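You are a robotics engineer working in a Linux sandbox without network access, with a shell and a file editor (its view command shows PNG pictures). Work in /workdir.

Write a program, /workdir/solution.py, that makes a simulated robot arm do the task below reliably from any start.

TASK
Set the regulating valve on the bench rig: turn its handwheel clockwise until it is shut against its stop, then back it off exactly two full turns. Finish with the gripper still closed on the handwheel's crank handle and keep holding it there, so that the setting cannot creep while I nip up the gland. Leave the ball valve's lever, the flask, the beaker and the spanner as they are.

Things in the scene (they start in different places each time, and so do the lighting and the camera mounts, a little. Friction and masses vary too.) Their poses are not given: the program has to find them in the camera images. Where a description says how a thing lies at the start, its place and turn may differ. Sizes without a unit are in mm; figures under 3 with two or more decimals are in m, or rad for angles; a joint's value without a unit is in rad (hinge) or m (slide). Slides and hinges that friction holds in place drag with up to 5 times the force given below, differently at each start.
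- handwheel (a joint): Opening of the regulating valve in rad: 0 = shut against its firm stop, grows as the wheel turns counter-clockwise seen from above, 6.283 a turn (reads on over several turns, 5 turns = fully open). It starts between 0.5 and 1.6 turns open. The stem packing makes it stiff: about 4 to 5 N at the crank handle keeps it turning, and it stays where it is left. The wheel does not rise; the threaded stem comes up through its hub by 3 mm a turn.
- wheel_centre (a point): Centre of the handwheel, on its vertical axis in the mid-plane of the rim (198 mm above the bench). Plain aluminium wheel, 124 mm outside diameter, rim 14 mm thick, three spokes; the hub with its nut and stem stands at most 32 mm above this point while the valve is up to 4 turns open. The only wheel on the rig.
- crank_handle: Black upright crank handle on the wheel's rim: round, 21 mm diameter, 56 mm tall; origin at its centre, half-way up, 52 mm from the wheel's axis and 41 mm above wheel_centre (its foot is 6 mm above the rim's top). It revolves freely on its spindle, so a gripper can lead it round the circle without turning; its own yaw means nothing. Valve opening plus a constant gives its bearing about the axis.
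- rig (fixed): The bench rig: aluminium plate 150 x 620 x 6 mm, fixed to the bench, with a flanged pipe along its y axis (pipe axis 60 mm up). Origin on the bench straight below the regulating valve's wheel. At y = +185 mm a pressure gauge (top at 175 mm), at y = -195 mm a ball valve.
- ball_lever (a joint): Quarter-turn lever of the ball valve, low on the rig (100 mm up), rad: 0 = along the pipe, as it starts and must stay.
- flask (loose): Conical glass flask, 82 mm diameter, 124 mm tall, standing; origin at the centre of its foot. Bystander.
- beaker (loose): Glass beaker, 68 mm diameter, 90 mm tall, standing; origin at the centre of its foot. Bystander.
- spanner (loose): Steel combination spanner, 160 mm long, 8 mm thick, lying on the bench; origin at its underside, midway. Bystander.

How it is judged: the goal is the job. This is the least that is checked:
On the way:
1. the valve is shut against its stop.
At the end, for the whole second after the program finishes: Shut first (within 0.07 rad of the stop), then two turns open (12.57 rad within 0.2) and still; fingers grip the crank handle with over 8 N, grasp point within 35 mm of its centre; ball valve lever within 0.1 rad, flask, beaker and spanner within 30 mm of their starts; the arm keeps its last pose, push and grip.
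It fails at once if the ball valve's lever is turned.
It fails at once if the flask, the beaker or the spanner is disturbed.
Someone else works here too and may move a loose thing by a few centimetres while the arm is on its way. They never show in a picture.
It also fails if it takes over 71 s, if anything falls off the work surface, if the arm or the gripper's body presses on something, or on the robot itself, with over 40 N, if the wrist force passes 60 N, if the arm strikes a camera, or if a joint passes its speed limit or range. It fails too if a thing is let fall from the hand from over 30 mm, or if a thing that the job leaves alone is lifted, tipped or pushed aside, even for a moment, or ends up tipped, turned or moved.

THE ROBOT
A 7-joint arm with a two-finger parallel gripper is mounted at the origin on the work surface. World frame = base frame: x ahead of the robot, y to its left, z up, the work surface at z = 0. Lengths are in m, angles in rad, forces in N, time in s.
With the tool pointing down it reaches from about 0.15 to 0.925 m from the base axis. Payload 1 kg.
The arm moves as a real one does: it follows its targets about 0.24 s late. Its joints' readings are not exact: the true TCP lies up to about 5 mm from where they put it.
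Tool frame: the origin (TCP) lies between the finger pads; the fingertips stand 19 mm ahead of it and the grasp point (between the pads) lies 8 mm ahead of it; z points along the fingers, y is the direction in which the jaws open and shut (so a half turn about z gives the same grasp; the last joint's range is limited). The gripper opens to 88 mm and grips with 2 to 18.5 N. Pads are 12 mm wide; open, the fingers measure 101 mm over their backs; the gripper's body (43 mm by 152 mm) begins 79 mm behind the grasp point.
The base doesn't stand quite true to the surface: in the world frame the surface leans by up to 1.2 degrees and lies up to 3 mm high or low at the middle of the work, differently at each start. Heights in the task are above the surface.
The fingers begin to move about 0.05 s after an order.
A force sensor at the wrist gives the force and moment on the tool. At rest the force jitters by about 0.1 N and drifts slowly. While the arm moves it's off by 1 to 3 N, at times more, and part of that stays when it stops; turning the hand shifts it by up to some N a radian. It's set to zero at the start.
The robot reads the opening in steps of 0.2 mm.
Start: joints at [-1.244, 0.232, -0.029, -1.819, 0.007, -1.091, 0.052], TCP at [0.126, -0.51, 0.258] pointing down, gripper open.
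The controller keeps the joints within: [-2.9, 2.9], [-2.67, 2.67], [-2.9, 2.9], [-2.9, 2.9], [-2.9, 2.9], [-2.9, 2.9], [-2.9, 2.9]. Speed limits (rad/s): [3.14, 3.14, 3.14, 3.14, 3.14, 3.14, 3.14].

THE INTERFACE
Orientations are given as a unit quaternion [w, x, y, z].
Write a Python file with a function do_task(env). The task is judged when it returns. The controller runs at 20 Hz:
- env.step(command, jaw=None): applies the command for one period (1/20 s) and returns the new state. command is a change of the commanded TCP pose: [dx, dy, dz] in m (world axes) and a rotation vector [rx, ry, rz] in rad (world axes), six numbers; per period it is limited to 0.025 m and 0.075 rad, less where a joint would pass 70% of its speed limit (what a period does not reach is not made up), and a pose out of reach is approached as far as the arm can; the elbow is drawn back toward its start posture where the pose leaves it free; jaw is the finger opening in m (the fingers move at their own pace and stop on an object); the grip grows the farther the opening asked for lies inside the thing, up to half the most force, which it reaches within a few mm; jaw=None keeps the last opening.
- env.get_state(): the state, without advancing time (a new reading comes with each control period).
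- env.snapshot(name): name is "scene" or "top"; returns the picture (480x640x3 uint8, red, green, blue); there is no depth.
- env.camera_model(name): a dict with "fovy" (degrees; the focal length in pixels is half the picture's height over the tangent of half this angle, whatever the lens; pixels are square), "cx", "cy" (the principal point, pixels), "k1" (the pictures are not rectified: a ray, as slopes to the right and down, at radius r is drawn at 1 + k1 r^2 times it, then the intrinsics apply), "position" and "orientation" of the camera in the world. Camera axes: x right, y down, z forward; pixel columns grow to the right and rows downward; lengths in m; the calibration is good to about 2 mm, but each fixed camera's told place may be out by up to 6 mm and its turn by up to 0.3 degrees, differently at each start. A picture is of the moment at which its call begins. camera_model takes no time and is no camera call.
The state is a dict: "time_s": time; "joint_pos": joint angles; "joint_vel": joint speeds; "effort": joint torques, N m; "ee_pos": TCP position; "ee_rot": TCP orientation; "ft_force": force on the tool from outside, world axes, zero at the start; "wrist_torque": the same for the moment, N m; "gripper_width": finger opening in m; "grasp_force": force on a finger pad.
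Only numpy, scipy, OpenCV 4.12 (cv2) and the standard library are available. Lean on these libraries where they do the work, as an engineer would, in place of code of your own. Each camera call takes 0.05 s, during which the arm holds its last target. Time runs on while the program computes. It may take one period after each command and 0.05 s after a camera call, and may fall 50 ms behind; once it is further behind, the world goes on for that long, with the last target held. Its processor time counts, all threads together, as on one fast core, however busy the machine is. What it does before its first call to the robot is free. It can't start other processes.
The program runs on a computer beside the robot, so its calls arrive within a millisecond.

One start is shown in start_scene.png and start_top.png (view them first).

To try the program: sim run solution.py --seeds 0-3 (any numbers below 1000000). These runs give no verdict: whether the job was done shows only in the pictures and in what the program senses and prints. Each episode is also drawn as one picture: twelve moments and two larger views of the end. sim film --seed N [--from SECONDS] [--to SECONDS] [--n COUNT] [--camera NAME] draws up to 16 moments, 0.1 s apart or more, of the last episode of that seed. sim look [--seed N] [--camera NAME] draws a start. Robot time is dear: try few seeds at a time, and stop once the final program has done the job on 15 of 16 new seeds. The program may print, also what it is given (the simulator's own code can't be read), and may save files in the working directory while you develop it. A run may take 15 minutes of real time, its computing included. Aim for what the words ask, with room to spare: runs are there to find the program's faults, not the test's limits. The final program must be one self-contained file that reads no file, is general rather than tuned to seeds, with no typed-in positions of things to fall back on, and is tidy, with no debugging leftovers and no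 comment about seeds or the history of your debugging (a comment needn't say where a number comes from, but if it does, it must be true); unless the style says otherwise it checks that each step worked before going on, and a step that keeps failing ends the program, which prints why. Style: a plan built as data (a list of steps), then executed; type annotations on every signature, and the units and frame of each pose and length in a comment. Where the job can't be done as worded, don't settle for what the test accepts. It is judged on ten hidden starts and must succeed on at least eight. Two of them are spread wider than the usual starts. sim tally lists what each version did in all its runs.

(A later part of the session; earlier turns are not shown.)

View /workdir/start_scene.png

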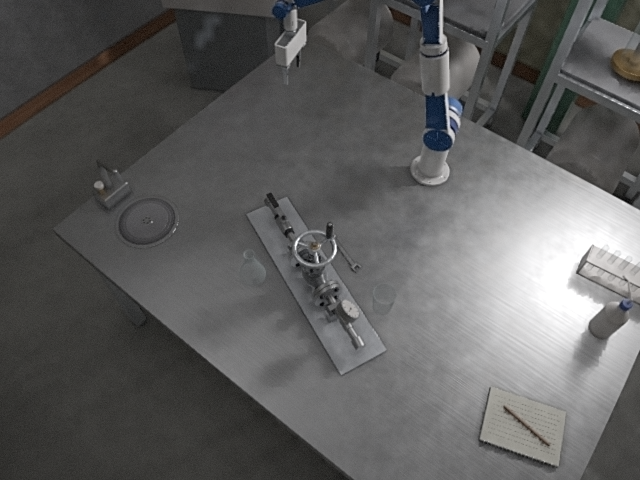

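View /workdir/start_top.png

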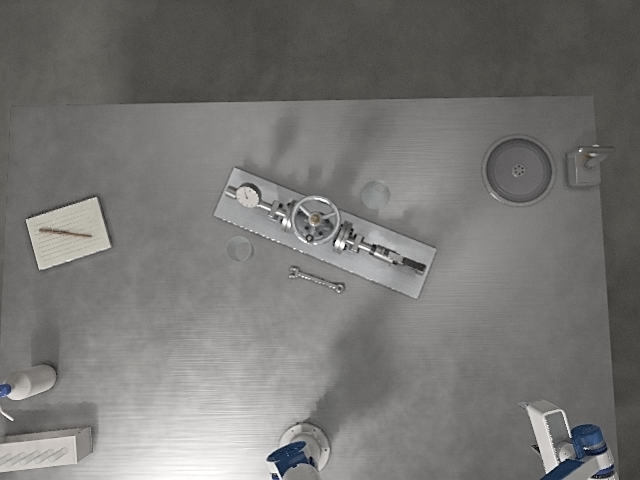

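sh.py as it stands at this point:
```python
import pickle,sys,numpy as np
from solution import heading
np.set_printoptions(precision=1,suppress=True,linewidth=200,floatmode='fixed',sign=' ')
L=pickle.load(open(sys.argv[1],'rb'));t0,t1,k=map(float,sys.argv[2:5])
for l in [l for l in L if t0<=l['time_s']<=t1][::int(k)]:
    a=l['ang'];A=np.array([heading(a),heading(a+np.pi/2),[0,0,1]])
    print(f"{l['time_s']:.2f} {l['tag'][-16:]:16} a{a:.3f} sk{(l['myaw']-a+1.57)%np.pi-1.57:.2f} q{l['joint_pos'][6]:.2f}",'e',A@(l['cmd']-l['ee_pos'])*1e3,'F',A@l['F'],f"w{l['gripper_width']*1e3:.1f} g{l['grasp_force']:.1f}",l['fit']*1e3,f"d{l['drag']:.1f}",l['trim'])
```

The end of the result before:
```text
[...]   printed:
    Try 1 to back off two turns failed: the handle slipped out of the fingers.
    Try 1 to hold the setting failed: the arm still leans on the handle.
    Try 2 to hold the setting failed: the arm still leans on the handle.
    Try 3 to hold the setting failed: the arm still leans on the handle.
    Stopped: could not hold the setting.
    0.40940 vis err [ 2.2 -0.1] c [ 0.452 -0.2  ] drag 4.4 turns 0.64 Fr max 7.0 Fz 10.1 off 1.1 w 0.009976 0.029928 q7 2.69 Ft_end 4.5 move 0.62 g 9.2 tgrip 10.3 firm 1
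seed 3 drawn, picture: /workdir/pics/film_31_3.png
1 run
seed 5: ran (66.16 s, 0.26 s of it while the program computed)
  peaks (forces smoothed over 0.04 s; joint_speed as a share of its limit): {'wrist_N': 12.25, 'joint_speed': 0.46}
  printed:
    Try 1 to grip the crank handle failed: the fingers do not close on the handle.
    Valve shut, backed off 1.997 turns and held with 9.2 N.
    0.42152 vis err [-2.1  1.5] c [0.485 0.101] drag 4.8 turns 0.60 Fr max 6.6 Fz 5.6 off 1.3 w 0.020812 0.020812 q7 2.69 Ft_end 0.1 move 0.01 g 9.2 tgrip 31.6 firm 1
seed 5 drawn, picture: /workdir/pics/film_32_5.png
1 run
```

```bash
cd /workdir; python3 sh.py logs/0.40940.pkl 40.5 52 2| cut -c1-130; python3 sh.py logs/0.42152.pkl 10 32 20| cut -c1-100
```

```text
40.50 ck_off/lead/lead a12.772 sk-0.01 q-0.51 e [-4.0 -2.9 -0.6] F [ 2.9  3.8  1.0] w20.6 g9.2 [ 451.7 -199.7   -0.3] d4.5 [-4.8  
40.60 ck_off/lead/lead a12.772 sk-0.01 q-0.51 e [-4.0 -2.9 -0.6] F [ 3.2  4.2  1.7] w20.6 g9.2 [ 451.7 -199.7   -0.3] d4.5 [-4.8  
40.70 ck_off/lead/lead a12.772 sk-0.01 q-0.51 e [-4.0 -2.8 -0.6] F [ 3.0  4.0  1.8] w20.6 g9.2 [ 451.7 -199.7   -0.3] d4.5 [-4.8  
40.80 ck_off/lead/lead a12.772 sk-0.01 q-0.51 e [-4.0 -2.8 -0.6] F [ 3.2  4.2  2.6] w20.6 g9.2 [ 451.7 -199.7   -0.3] d4.5 [-4.8  
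40.90 ck_off/lead/lead a12.772 sk-0.01 q-0.51 e [-4.0 -2.8 -0.6] F [ 3.1  4.1  2.4] w20.6 g9.2 [ 451.7 -199.7   -0.3] d4.5 [-4.8  
41.00 ck_off/lead/lead a12.772 sk-0.01 q-0.51 e [-4.0 -2.8 -0.6] F [ 3.0  4.1  3.0] w20.6 g9.2 [ 451.7 -199.7   -0.3] d4.5 [-4.8  
41.10 ck_off/lead/lead a12.771 sk-0.01 q-0.51 e [-4.0 -2.7 -0.6] F [ 3.3  4.2  3.2] w20.6 g9.2 [ 451.7 -199.7   -0.3] d4.5 [-4.8  
41.20 regrip           a12.771 sk-0.01 q-0.50 e [ 0.4  0.0  0.4] F [ 2.9  4.0  3.2] w20.6 g9.2 [ 451.7 -199.7   -0.3] d4.5 [-4.8  
41.30 regrip/move      a12.771 sk-0.01 q-0.50 e [ 0.3 -0.0  0.4] F [ 3.0  3.4  2.8] w20.6 g9.2 [ 451.7 -199.7   -0.3] d4.5 [-4.8  
41.40 grip/settle/wait a12.771 sk-0.01 q-0.50 e [ 1.5  1.0  0.4] F [ 0.0 -0.0 -0.1] w32.3 g0.0 [ 451.7 -199.7   -0.3] d4.5 [-4.8  
41.50 grip/settle/wait a12.771 sk-0.01 q-0.50 e [ 1.6  0.8  0.4] F [ 0.0 -0.0 -0.4] w39.0 g0.0 [ 451.7 -199.7   -0.3] d4.5 [-4.8  
41.60 grip/settle/wait a12.771 sk-0.01 q-0.51 e [ 1.5  0.6  0.6] F [ 0.0  0.0 -0.2] w39.9 g0.0 [ 451.7 -199.7   -0.3] d4.5 [-4.8  
41.70 grip/settle/wait a12.771 sk-0.01 q-0.51 e [ 0.6  0.2  0.4] F [ 0.0  0.0 -0.1] w39.9 g0.0 [ 451.7 -199.7   -0.3] d4.5 [-4.8  
41.80 grip/settle/wait a12.771 sk-0.01 q-0.51 e [ 0.1 -0.1  0.2] F [ 0.0  0.0  0.1] w40.1 g0.0 [ 451.7 -199.7   -0.3] d4.5 [-4.8  
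41.90 grip/settle/wait a12.771 sk-0.00 q-0.51 e [-0.2 -0.2  0.1] F [ 0.0 -0.0  0.2] w40.1 g0.0 [ 451.7 -199.7   -0.3] d4.5 [-4.8  
42.00 grip/settle/wait a12.771 sk-0.00 q-0.51 e [-0.5 -0.4  0.1] F [ 0.0 -0.0  0.2] w40.1 g0.0 [ 451.7 -199.7   -0.3] d4.5 [-4.8  
42.10 grip/settle/wait a12.771 sk-0.00 q-0.51 e [-0.7 -0.7  0.1] F [ 0.0 -0.0  0.3] w40.1 g0.0 [ 451.7 -199.7   -0.3] d4.5 [-4.8  
42.20 grip/settle/wait a12.771 sk-0.00 q-0.51 e [-0.8 -0.9  0.1] F [ 0.0 -0.1 -0.2] w40.1 g0.0 [ 451.7 -199.7   -0.3] d4.5 [-4.8  
42.30 grip/settle/wait a12.771 sk-0.00 q-0.51 e [-0.9 -1.0  0.1] F [-0.0 -0.0 -0.1] w40.1 g0.0 [ 451.7 -199.7   -0.3] d4.5 [-4.8  
42.40 regrip/wait      a12.771 sk-0.00 q-0.51 e [-1.0 -1.0  0.0] F [ 0.0  0.0 -0.1] w35.9 g0.0 [ 451.7 -199.7   -0.3] d4.5 [-4.8  
42.50 regrip/wait      a12.771 sk-0.00 q-0.51 e [-1.0 -0.5 -0.0] F [ 1.1 -1.2 -2.2] w20.6 g9.0 [ 451.7 -199.7   -0.3] d4.5 [-4.8  
42.60 hold/wait        a12.771 sk-0.00 q-0.51 e [-1.0 -1.0  0.1] F [-0.6 -2.5 -0.9] w20.6 g9.3 [ 451.7 -199.7    0.0] d4.5 [ 0.0  
42.70 hold/wait        a12.771 sk-0.00 q-0.51 e [-1.0 -1.0  0.1] F [-0.3 -2.8 -0.9] w20.6 g9.3 [ 451.7 -199.7    0.0] d4.5 [ 0.0  
42.80 hold/wait        a12.771 sk-0.00 q-0.51 e [-1.0 -1.0  0.1] F [-0.7 -3.0 -0.8] w20.6 g9.3 [ 451.7 -199.7    0.0] d4.5 [ 0.0  
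42.90 hold/wait        a12.771 sk-0.00 q-0.51 e [-1.0 -1.0  0.1] F [-0.7 -3.2 -1.0] w20.6 g9.3 [ 451.7 -199.7    0.0] d4.5 [ 0.0  
43.00 hold/wait        a12.771 sk-0.00 q-0.51 e [-1.0 -1.0  0.1] F [-0.5 -3.0 -1.2] w20.6 g9.3 [ 451.7 -199.7    0.0] d4.5 [ 0.0  
43.10 hold/wait        a12.771 sk-0.00 q-0.51 e [-1.0 -1.0  0.1] F [-0.4 -3.0 -1.4] w20.6 g9.3 [ 451.7 -199.7    0.0] d4.5 [ 0.0  
43.20 _off/turn/stroke a12.780 sk-0.01 q-0.51 e [-1.1 -5.9  0.7] F [-0.3 -2.8 -1.1] w20.6 g9.3 [ 451.7 -199.7    0.9] d4.5 [ 0.0  
43.30 _off/turn/stroke a12.779 sk-0.01 q-0.51 e [-1.2 -5.6  0.6] F [-0.1 -0.0 -0.9] w20.6 g9.2 [ 451.7 -199.7    1.0] d4.5 [-0.1 -
43.40 _off/turn/stroke a12.777 sk-0.01 q-0.51 e [-1.2 -5.5  0.7] F [-2.1  4.1  1.7] w20.6 g9.3 [ 451.7 -199.7    1.0] d4.5 [-0.1 -
43.50 ck_off/lead/lead a12.774 sk-0.01 q-0.51 e [-0.4 -1.9  0.2] F [-3.0  4.6  1.9] w20.6 g9.3 [ 451.7 -199.7    1.0] d4.5 [-0.1 -
43.60 ck_off/lead/lead a12.769 sk-0.01 q-0.50 e [-0.3 -1.4  0.1] F [-3.1  4.6  1.7] w20.6 g9.3 [ 451.7 -199.7    1.0] d4.5 [-0.1 -
43.70 regrip           a12.766 sk-0.01 q-0.50 e [-1.1  0.0  0.1] F [-3.5  4.4  1.4] w20.6 g9.3 [ 451.7 -199.7    1.0] d4.5 [-0.1 -
43.80 regrip/move      a12.766 sk-0.01 q-0.50 e [-1.1 -0.0  0.1] F [-4.2  4.0  3.0] w20.6 g9.3 [ 451.7 -199.7    1.0] d4.5 [-0.1 -
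43.90 grip/settle/wait a12.766 sk-0.01 q-0.50 e [-2.2  0.9  0.1] F [ 0.0  0.1 -0.2] w32.3 g0.0 [ 451.7 -199.7    1.0] d4.5 [-0.1 -
44.00 grip/settle/wait a12.766 sk-0.01 q-0.50 e [-2.1  0.8 -0.1] F [-0.0  0.0  0.2] w39.0 g0.0 [ 451.7 -199.7    1.0] d4.5 [-0.1 -
44.10 grip/settle/wait a12.766 sk-0.01 q-0.50 e [-1.6  0.3 -0.0] F [ 0.0  0.0 -0.1] w39.9 g0.0 [ 451.7 -199.7    1.0] d4.5 [-0.1 -
44.20 grip/settle/wait a12.766 sk-0.00 q-0.50 e [-1.3 -0.1 -0.0] F [-0.0  0.0 -0.3] w39.9 g0.0 [ 451.7 -199.7    1.0] d4.5 [-0.1 -
44.30 grip/settle/wait a12.766 sk-0.00 q-0.50 e [-1.2 -0.4 -0.0] F [-0.0  0.1 -0.1] w40.1 g0.0 [ 451.7 -199.7    1.0] d4.5 [-0.1 -
44.40 grip/settle/wait a12.766 sk-0.00 q-0.50 e [-1.0 -0.6 -0.0] F [-0.0  0.0 -0.1] w40.1 g0.0 [ 451.7 -199.7    1.0] d4.5 [-0.1 -
44.50 grip/settle/wait a12.766 sk-0.00 q-0.50 e [-1.0 -0.7 -0.0] F [ 0.0 -0.0 -0.1] w40.1 g0.0 [ 451.7 -199.7    1.0] d4.5 [-0.1 -
44.60 grip/settle/wait a12.766 sk-0.00 q-0.50 e [-0.9 -0.8 -0.0] F [-0.0 -0.0  0.1] w40.1 g0.0 [ 451.7 -199.7    1.0] d4.5 [-0.1 -
44.70 grip/settle/wait a12.766 sk-0.00 q-0.50 e [-1.1 -1.0  0.0] F [-0.0  0.0 -0.3] w40.1 g0.0 [ 451.7 -199.7    1.0] d4.5 [-0.1 -
44.80 grip/settle/wait a12.766 sk-0.00 q-0.50 e [-1.1 -1.1  0.0] F [ 0.0 -0.0  0.1] w40.1 g0.0 [ 451.7 -199.7    1.0] d4.5 [-0.1 -
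44.90 regrip/wait      a12.766 sk-0.00 q-0.50 e [-1.1 -1.1  0.0] F [ 0.0 -0.0 -0.2] w35.9 g0.0 [ 451.7 -199.7    1.0] d4.5 [-0.1 -
45.00 regrip/wait      a12.766 sk-0.00 q-0.50 e [-1.0 -0.5 -0.0] F [ 1.5 -0.8 -2.4] w20.6 g8.9 [ 451.7 -199.7    1.0] d4.5 [-0.1 -
45.10 hold/wait        a12.766 sk-0.00 q-0.50 e [-1.1 -1.1  0.0] F [ 1.2 -2.6 -1.8] w20.6 g9.3 [ 451.7 -199.7    0.0] d4.5 [ 0.0  
45.20 hold/wait        a12.766 sk-0.00 q-0.50 e [-1.1 -1.1  0.0] F [ 1.2 -2.6 -1.4] w20.6 g9.3 [ 451.7 -199.7    0.0] d4.5 [ 0.0  
45.30 hold/wait        a12.766 sk-0.00 q-0.50 e [-1.1 -1.1  0.0] F [ 1.3 -3.3 -1.8] w20.6 g9.3 [ 451.7 -199.7    0.0] d4.5 [ 0.0  
45.40 hold/wait        a12.766 sk-0.00 q-0.50 e [-1.1 -1.1  0.0] F [ 1.7 -3.7 -1.6] w20.6 g9.3 [ 451.7 -199.7    0.0] d4.5 [ 0.0  
45.50 hold/wait        a12.766 sk-0.00 q-0.50 e [-1.1 -1.1  0.0] F [ 2.1 -3.8 -1.6] w20.6 g9.3 [ 451.7 -199.7    0.0] d4.5 [ 0.0  
45.60 hold/wait        a12.766 sk-0.00 q-0.50 e [-1.1 -1.1  0.0] F [ 2.4 -3.9 -2.5] w20.6 g9.3 [ 451.7 -199.7    0.0] d4.5 [ 0.0  
45.70 _off/turn/stroke a12.775 sk-0.01 q-0.50 e [-1.1 -5.9  0.7] F [ 2.7 -4.0 -3.1] w20.6 g9.2 [ 451.7 -199.7    0.9] d4.5 [ 0.0  
45.80 _off/turn/stroke a12.775 sk-0.01 q-0.51 e [-0.7 -5.2  0.6] F [ 3.2 -1.4 -3.7] w20.6 g9.2 [ 451.7 -199.7    1.0] d4.5 [ 0.6 -
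45.90 ck_off/lead/lead a12.772 sk-0.01 q-0.51 e [ 0.0 -1.6  0.1] F [ 1.3  1.8 -1.8] w20.6 g9.2 [ 451.7 -199.7    1.0] d4.5 [ 0.6 -
46.00 ck_off/lead/lead a12.771 sk-0.01 q-0.50 e [ 0.1 -1.5  0.1] F [ 0.5  2.5 -0.9] w20.6 g9.2 [ 451.7 -199.7    1.0] d4.5 [ 0.6 -
46.10 ck_off/lead/lead a12.771 sk-0.01 q-0.50 e [ 0.1 -1.5  0.1] F [-0.1  3.5 -0.8] w20.6 g9.2 [ 451.7 -199.7    1.0] d4.5 [ 0.6 -
46.20 ck_off/lead/lead a12.771 sk-0.01 q-0.50 e [ 0.1 -1.5  0.1] F [-1.6  4.2 -0.5] w20.6 g9.3 [ 451.7 -199.7    1.0] d4.5 [ 0.6 -
46.30 ck_off/lead/lead a12.771 sk-0.02 q-0.50 e [ 0.0 -1.5  0.2] F [-3.0  4.7 -0.3] w20.6 g9.3 [ 451.7 -199.7    1.1] d4.5 [ 0.6 -
46.40 ck_off/lead/lead a12.770 sk-0.01 q-0.50 e [ 0.1 -1.4  0.1] F [-3.4  4.8 -0.5] w20.6 g9.3 [ 451.7 -199.7    1.1] d4.5 [ 0.6 -
46.50 ck_off/lead/lead a12.770 sk-0.01 q-0.50 e [ 0.1 -1.4  0.1] F [-3.5  4.7 -0.4] w20.6 g9.3 [ 451.7 -199.7    1.1] d4.5 [ 0.6 -
46.60 ck_off/lead/lead a12.770 sk-0.01 q-0.50 e [ 0.1 -1.3  0.1] F [-3.5  4.8 -0.5] w20.6 g9.3 [ 451.7 -199.7    1.1] d4.5 [ 0.6 -
46.70 ck_off/lead/lead a12.770 sk-0.01 q-0.50 e [ 0.1 -1.3  0.1] F [-3.5  4.7  0.0] w20.6 g9.3 [ 451.7 -199.7    1.1] d4.5 [ 0.6 -
46.80 ck_off/lead/lead a12.770 sk-0.01 q-0.50 e [ 0.1 -1.3  0.1] F [-3.5  4.7 -0.8] w20.6 g9.3 [ 451.7 -199.7    1.1] d4.5 [ 0.6 -
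46.90 ck_off/lead/lead a12.770 sk-0.01 q-0.50 e [ 0.1 -1.3  0.1] F [-3.5  4.7 -0.5] w20.6 g9.3 [ 451.7 -199.7    1.1] d4.5 [ 0.6 -
47.00 ck_off/lead/lead a12.770 sk-0.01 q-0.50 e [ 0.1 -1.3  0.1] F [-3.5  4.7 -0.2] w20.6 g9.3 [ 451.7 -199.7    1.1] d4.5 [ 0.6 -
47.10 ck_off/lead/lead a12.770 sk-0.01 q-0.50 e [ 0.1 -1.3  0.1] F [-3.5  4.7 -0.4] w20.6 g9.3 [ 451.7 -199.7    1.1] d4.5 [ 0.6 -
47.20 ck_off/lead/lead a12.770 sk-0.01 q-0.50 e [ 0.1 -1.3  0.1] F [-3.5  4.7 -0.7] w20.6 g9.3 [ 451.7 -199.7    1.1] d4.5 [ 0.6 -
47.30 ck_off/lead/lead a12.769 sk-0.01 q-0.50 e [ 0.1 -1.3  0.1] F [-3.5  4.7 -0.6] w20.6 g9.3 [ 451.7 -199.7    1.1] d4.5 [ 0.6 -
47.40 regrip           a12.769 sk-0.01 q-0.50 e [-1.1 -0.0 -0.0] F [-3.5  4.8 -0.3] w20.6 g9.3 [ 451.7 -199.7    1.1] d4.5 [ 0.6 -
47.50 regrip           a12.769 sk-0.01 q-0.50 e [-1.1  0.0  0.0] F [-3.5  4.7  1.6] w20.6 g9.3 [ 451.7 -199.7    1.1] d4.5 [ 0.6 -
47.60 grip/settle/wait a12.769 sk-0.01 q-0.50 e [-2.1  1.1 -0.1] F [-0.1 -0.2 -0.0] w24.8 g0.0 [ 451.7 -199.7    1.1] d4.5 [ 0.6 -
47.70 grip/settle/wait a12.769 sk-0.01 q-0.50 e [-2.2  1.1 -0.3] F [ 0.1  0.1  0.2] w37.3 g0.0 [ 451.7 -199.7    1.1] d4.5 [ 0.6 -
47.80 grip/settle/wait a12.769 sk-0.01 q-0.50 e [-1.8  0.8 -0.4] F [-0.0 -0.0 -0.2] w39.7 g0.0 [ 451.7 -199.7    1.1] d4.5 [ 0.6 -
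47.90 grip/settle/wait a12.769 sk-0.01 q-0.50 e [-1.3  0.4 -0.2] F [ 0.0  0.0  0.3] w39.9 g0.0 [ 451.7 -199.7    1.1] d4.5 [ 0.6 -
48.00 grip/settle/wait a12.769 sk-0.00 q-0.50 e [-0.9  0.2 -0.1] F [-0.0 -0.0  0.0] w40.1 g0.0 [ 451.7 -199.7    1.1] d4.5 [ 0.6 -
48.10 grip/settle/wait a12.769 sk-0.00 q-0.51 e [-0.9 -0.3 -0.1] F [-0.0  0.0 -0.0] w40.1 g0.0 [ 451.7 -199.7    1.1] d4.5 [ 0.6 -
48.20 grip/settle/wait a12.769 sk-0.00 q-0.51 e [-0.9 -0.5 -0.0] F [-0.0  0.0  0.0] w40.1 g0.0 [ 451.7 -199.7    1.1] d4.5 [ 0.6 -
48.30 grip/settle/wait a12.769 sk-0.00 q-0.51 e [-0.9 -0.6 -0.0] F [ 0.0 -0.0 -0.1] w40.1 g0.0 [ 451.7 -199.7    1.1] d4.5 [ 0.6 -
48.40 grip/settle/wait a12.769 sk-0.00 q-0.51 e [-0.9 -0.7  0.0] F [ 0.1  0.0 -0.1] w40.1 g0.0 [ 451.7 -199.7    1.1] d4.5 [ 0.6 -
48.50 grip/settle/wait a12.769 sk-0.00 q-0.51 e [-1.0 -0.9  0.0] F [ 0.0  0.1 -0.1] w40.1 g0.0 [ 451.7 -199.7    1.1] d4.5 [ 0.6 -
48.60 regrip/wait      a12.769 sk-0.00 q-0.51 e [-1.0 -1.0  0.0] F [ 0.0 -0.0  0.1] w40.1 g0.0 [ 451.7 -199.7    1.1] d4.5 [ 0.6 -
48.70 regrip/wait      a12.769 sk-0.00 q-0.51 e [-1.0 -1.0  0.0] F [ 0.0 -0.0 -0.1] w28.4 g0.0 [ 451.7 -199.7    1.1] d4.5 [ 0.6 -
48.80 regrip           a12.769 sk-0.00 q-0.51 e [-1.0 -1.0  0.1] F [ 0.9 -2.6 -0.8] w20.6 g9.3 [ 451.7 -199.7    1.1] d4.5 [ 0.6 -
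48.90 hold/wait        a12.769 sk-0.00 q-0.51 e [-1.0 -1.0  0.0] F [ 0.8 -3.0 -1.0] w20.6 g9.3 [ 451.7 -199.7    0.0] d4.5 [ 0.0  
49.00 hold/wait        a12.769 sk-0.00 q-0.51 e [-1.0 -1.0  0.0] F [ 0.8 -3.6 -1.2] w20.6 g9.3 [ 451.7 -199.7    0.0] d4.5 [ 0.0  
49.10 hold/wait        a12.769 sk-0.00 q-0.51 e [-1.0 -1.0  0.0] F [ 1.0 -4.1 -1.4] w20.6 g9.3 [ 451.7 -199.7    0.0] d4.5 [ 0.0  
49.20 hold/wait        a12.769 sk-0.00 q-0.51 e [-1.0 -1.1  0.0] F [ 1.3 -4.4 -1.3] w20.6 g9.3 [ 451.7 -199.7    0.0] d4.5 [ 0.0  
49.30 hold/wait        a12.769 sk-0.00 q-0.51 e [-1.0 -1.2  0.0] F [ 1.3 -4.5 -1.7] w20.6 g9.3 [ 451.7 -199.7    0.0] d4.5 [ 0.0  
49.40 hold/wait        a12.769 sk-0.00 q-0.51 e [-1.0 -1.2  0.0] F [ 1.5 -4.4 -1.8] w20.6 g9.3 [ 451.7 -199.7    0.0] d4.5 [ 0.0  
49.50 e>/<module>/main a12.784 sk-0.02 q-0.51 e [ 0.0 -0.0 -0.0] F [ 1.4 -4.4 -2.0] w20.6 g9.2 [ 451.7 -199.7    1.0] d4.5 [ 0.0  
49.60 e>/<module>/main a12.784 sk-0.02 q-0.51 e [ 0.0 -0.0 -0.0] F [ 1.5 -4.4 -2.8] w20.6 g9.2 [ 451.7 -199.7    1.0] d4.5 [ 0.0  
49.70 e>/<module>/main a12.784 sk-0.02 q-0.50 e [ 0.0 -0.1 -0.0] F [ 1.5 -4.4 -3.1] w20.6 g9.2 [ 451.7 -199.7    1.0] d4.5 [ 0.0  
49.80 e>/<module>/main a12.784 sk-0.02 q-0.50 e [ 0.0 -0.1 -0.0] F [ 1.6 -4.4 -3.3] w20.6 g9.2 [ 451.7 -199.7    1.0] d4.5 [ 0.0  
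49.90 e>/<module>/main a12.784 sk-0.02 q-0.50 e [-0.0 -0.1 -0.0] F [ 0.7 -4.4 -2.5] w20.6 g9.2 [ 451.7 -199.7    1.0] d4.5 [ 0.0  
50.00 e>/<module>/main a12.784 sk-0.02 q-0.50 e [-0.0 -0.3 -0.0] F [ 0.0 -4.5 -2.4] w20.6 g9.2 [ 451.7 -199.7    1.0] d4.5 [ 0.0  
50.10 e>/<module>/main a12.784 sk-0.02 q-0.50 e [-0.1 -0.4  0.0] F [-0.7 -4.4 -1.9] w20.6 g9.2 [ 451.7 -199.7    1.0] d4.5 [ 0.0  
50.20 e>/<module>/main a12.784 sk-0.02 q-0.50 e [-0.1 -0.5  0.0] F [-1.3 -4.5 -1.5] w20.6 g9.2 [ 451.7 -199.7    1.0] d4.5 [ 0.0  
50.30 e>/<module>/main a12.784 sk-0.02 q-0.50 e [-0.1 -0.6  0.0] F [-1.8 -4.4 -1.3] w20.6 g9.3 [ 451.7 -199.7    1.0] d4.5 [ 0.0  
50.40 e>/<module>/main a12.784 sk-0.02 q-0.50 e [-0.1 -0.6  0.0] F [-2.3 -4.5 -0.9] w20.6 g9.3 [ 451.7 -199.7    1.0] d4.5 [ 0.0  
10.03 take_hold/pinch  a5.556 sk-0.00 q-2.19 e [ 0.2 -0.2 -0.2] F [ 0.0  0.0 -0.2] w33.2 g0.0 [ 483.
11.03 _hold/pinch/move a5.556 sk-0.00 q-2.20 e [ 0.1 -0.4  0.3] F [ 0.0  0.0 -0.0] w39.4 g0.0 [ 483.
12.03 _hold/pinch/move a5.556 sk-1.24 q-1.01 e [ 0.0 -0.5  0.3] F [ 0.1  0.1  0.5] w56.1 g0.0 [ 483.
13.03 take_hold/pinch  a5.556 sk1.57 q-0.68 e [-0.2 -0.6  0.3] F [-0.0 -0.0 -0.1] w33.2 g0.0 [ 483.4
14.03 _hold/pinch/move a5.556 sk-1.57 q-0.68 e [ 0.1 -0.3  0.3] F [ 0.1 -0.0 -0.4] w39.4 g0.0 [ 483.
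15.03 _hold/pinch/move a5.556 sk-0.33 q-1.87 e [ 0.2 -0.2  0.3] F [ 0.0 -0.0  0.0] w56.1 g0.0 [ 483.
16.02 take_hold/pinch  a5.556 sk0.00 q-2.21 e [ 0.3 -0.2  0.2] F [-0.1 -0.0 -0.1] w33.2 g0.0 [ 483.4
17.02 withdraw/move    a5.556 sk0.00 q-2.22 e [ 0.1 -0.3 16.7] F [ 0.0 -0.1  0.2] w39.4 g0.0 [ 483.4
18.02 draw/travel/move a5.556 sk-0.37 q-1.89 e [  4.1 -38.2  -0.6] F [-0.1  0.1  1.1] w70.0 g0.0 [ 4
19.02 draw/travel/move a5.556 sk1.45 q-1.10 e [  7.2 -87.7  -1.5] F [ 0.1  0.0 -0.4] w70.0 g0.0 [ 48
20.02 draw/travel/move a5.556 sk0.11 q-0.63 e [  4.2 -48.9  -1.3] F [-0.0 -0.0  1.0] w70.0 g0.0 [ 48
21.46 ddle/settle/wait a3.456 sk1.50 q-0.05 e [-0.5  0.5  0.8] F [-0.1  0.1  0.3] w70.0 g0.0 [ 483.4
22.46 ddle/travel/move a3.456 sk1.52 q0.22 e [-49.9 -49.7   0.5] F [ 0.1  0.1  0.2] w70.0 g0.0 [ 483
23.46 ddle/travel/move a3.456 sk1.54 q1.06 e [-54.2 -55.2   0.5] F [ 0.1 -0.1 -0.2] w70.0 g0.0 [ 483
24.46 ddle/travel/wait a3.456 sk1.57 q1.52 e [-2.8 -1.1  0.8] F [ 0.1 -0.0 -0.2] w70.0 g0.0 [ 483.4 
25.46 straddle/move    a3.456 sk1.57 q1.53 e [  0.3   0.2 -18.5] F [-0.0 -0.0 -0.1] w70.0 g0.0 [ 483
26.46 take_hold/pinch  a3.456 sk1.57 q1.53 e [-0.1  0.1 -0.2] F [-0.0 -0.0 -0.0] w68.8 g0.0 [ 483.4 
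27.46 take_hold/pinch  a3.456 sk1.57 q1.53 e [ 0.2  0.2  0.0] F [-0.0 -0.1  0.1] w29.1 g0.0 [ 483.4 
28.46 _hold/pinch/move a3.456 sk-1.52 q1.47 e [-0.4  0.1  0.1] F [-0.0  0.0 -0.3] w55.2 g0.0 [ 484.9
29.46 old/pinch/settle a3.456 sk-0.20 q0.15 e [ 0.8 -0.1  0.2] F [-0.0 -0.0  0.2] w56.1 g0.0 [ 484.9
30.46 take_hold/pinch  a3.456 sk-0.00 q-0.04 e [-0.7  0.2  0.0] F [-0.1 -0.0 -0.1] w29.2 g0.0 [ 484.
31.46 feel_drag/lead   a3.437 sk0.01 q-0.04 e [-0.2 -5.4 -0.3] F [ 3.1  4.3  3.8] w20.8 g9.2 [ 484.8
```

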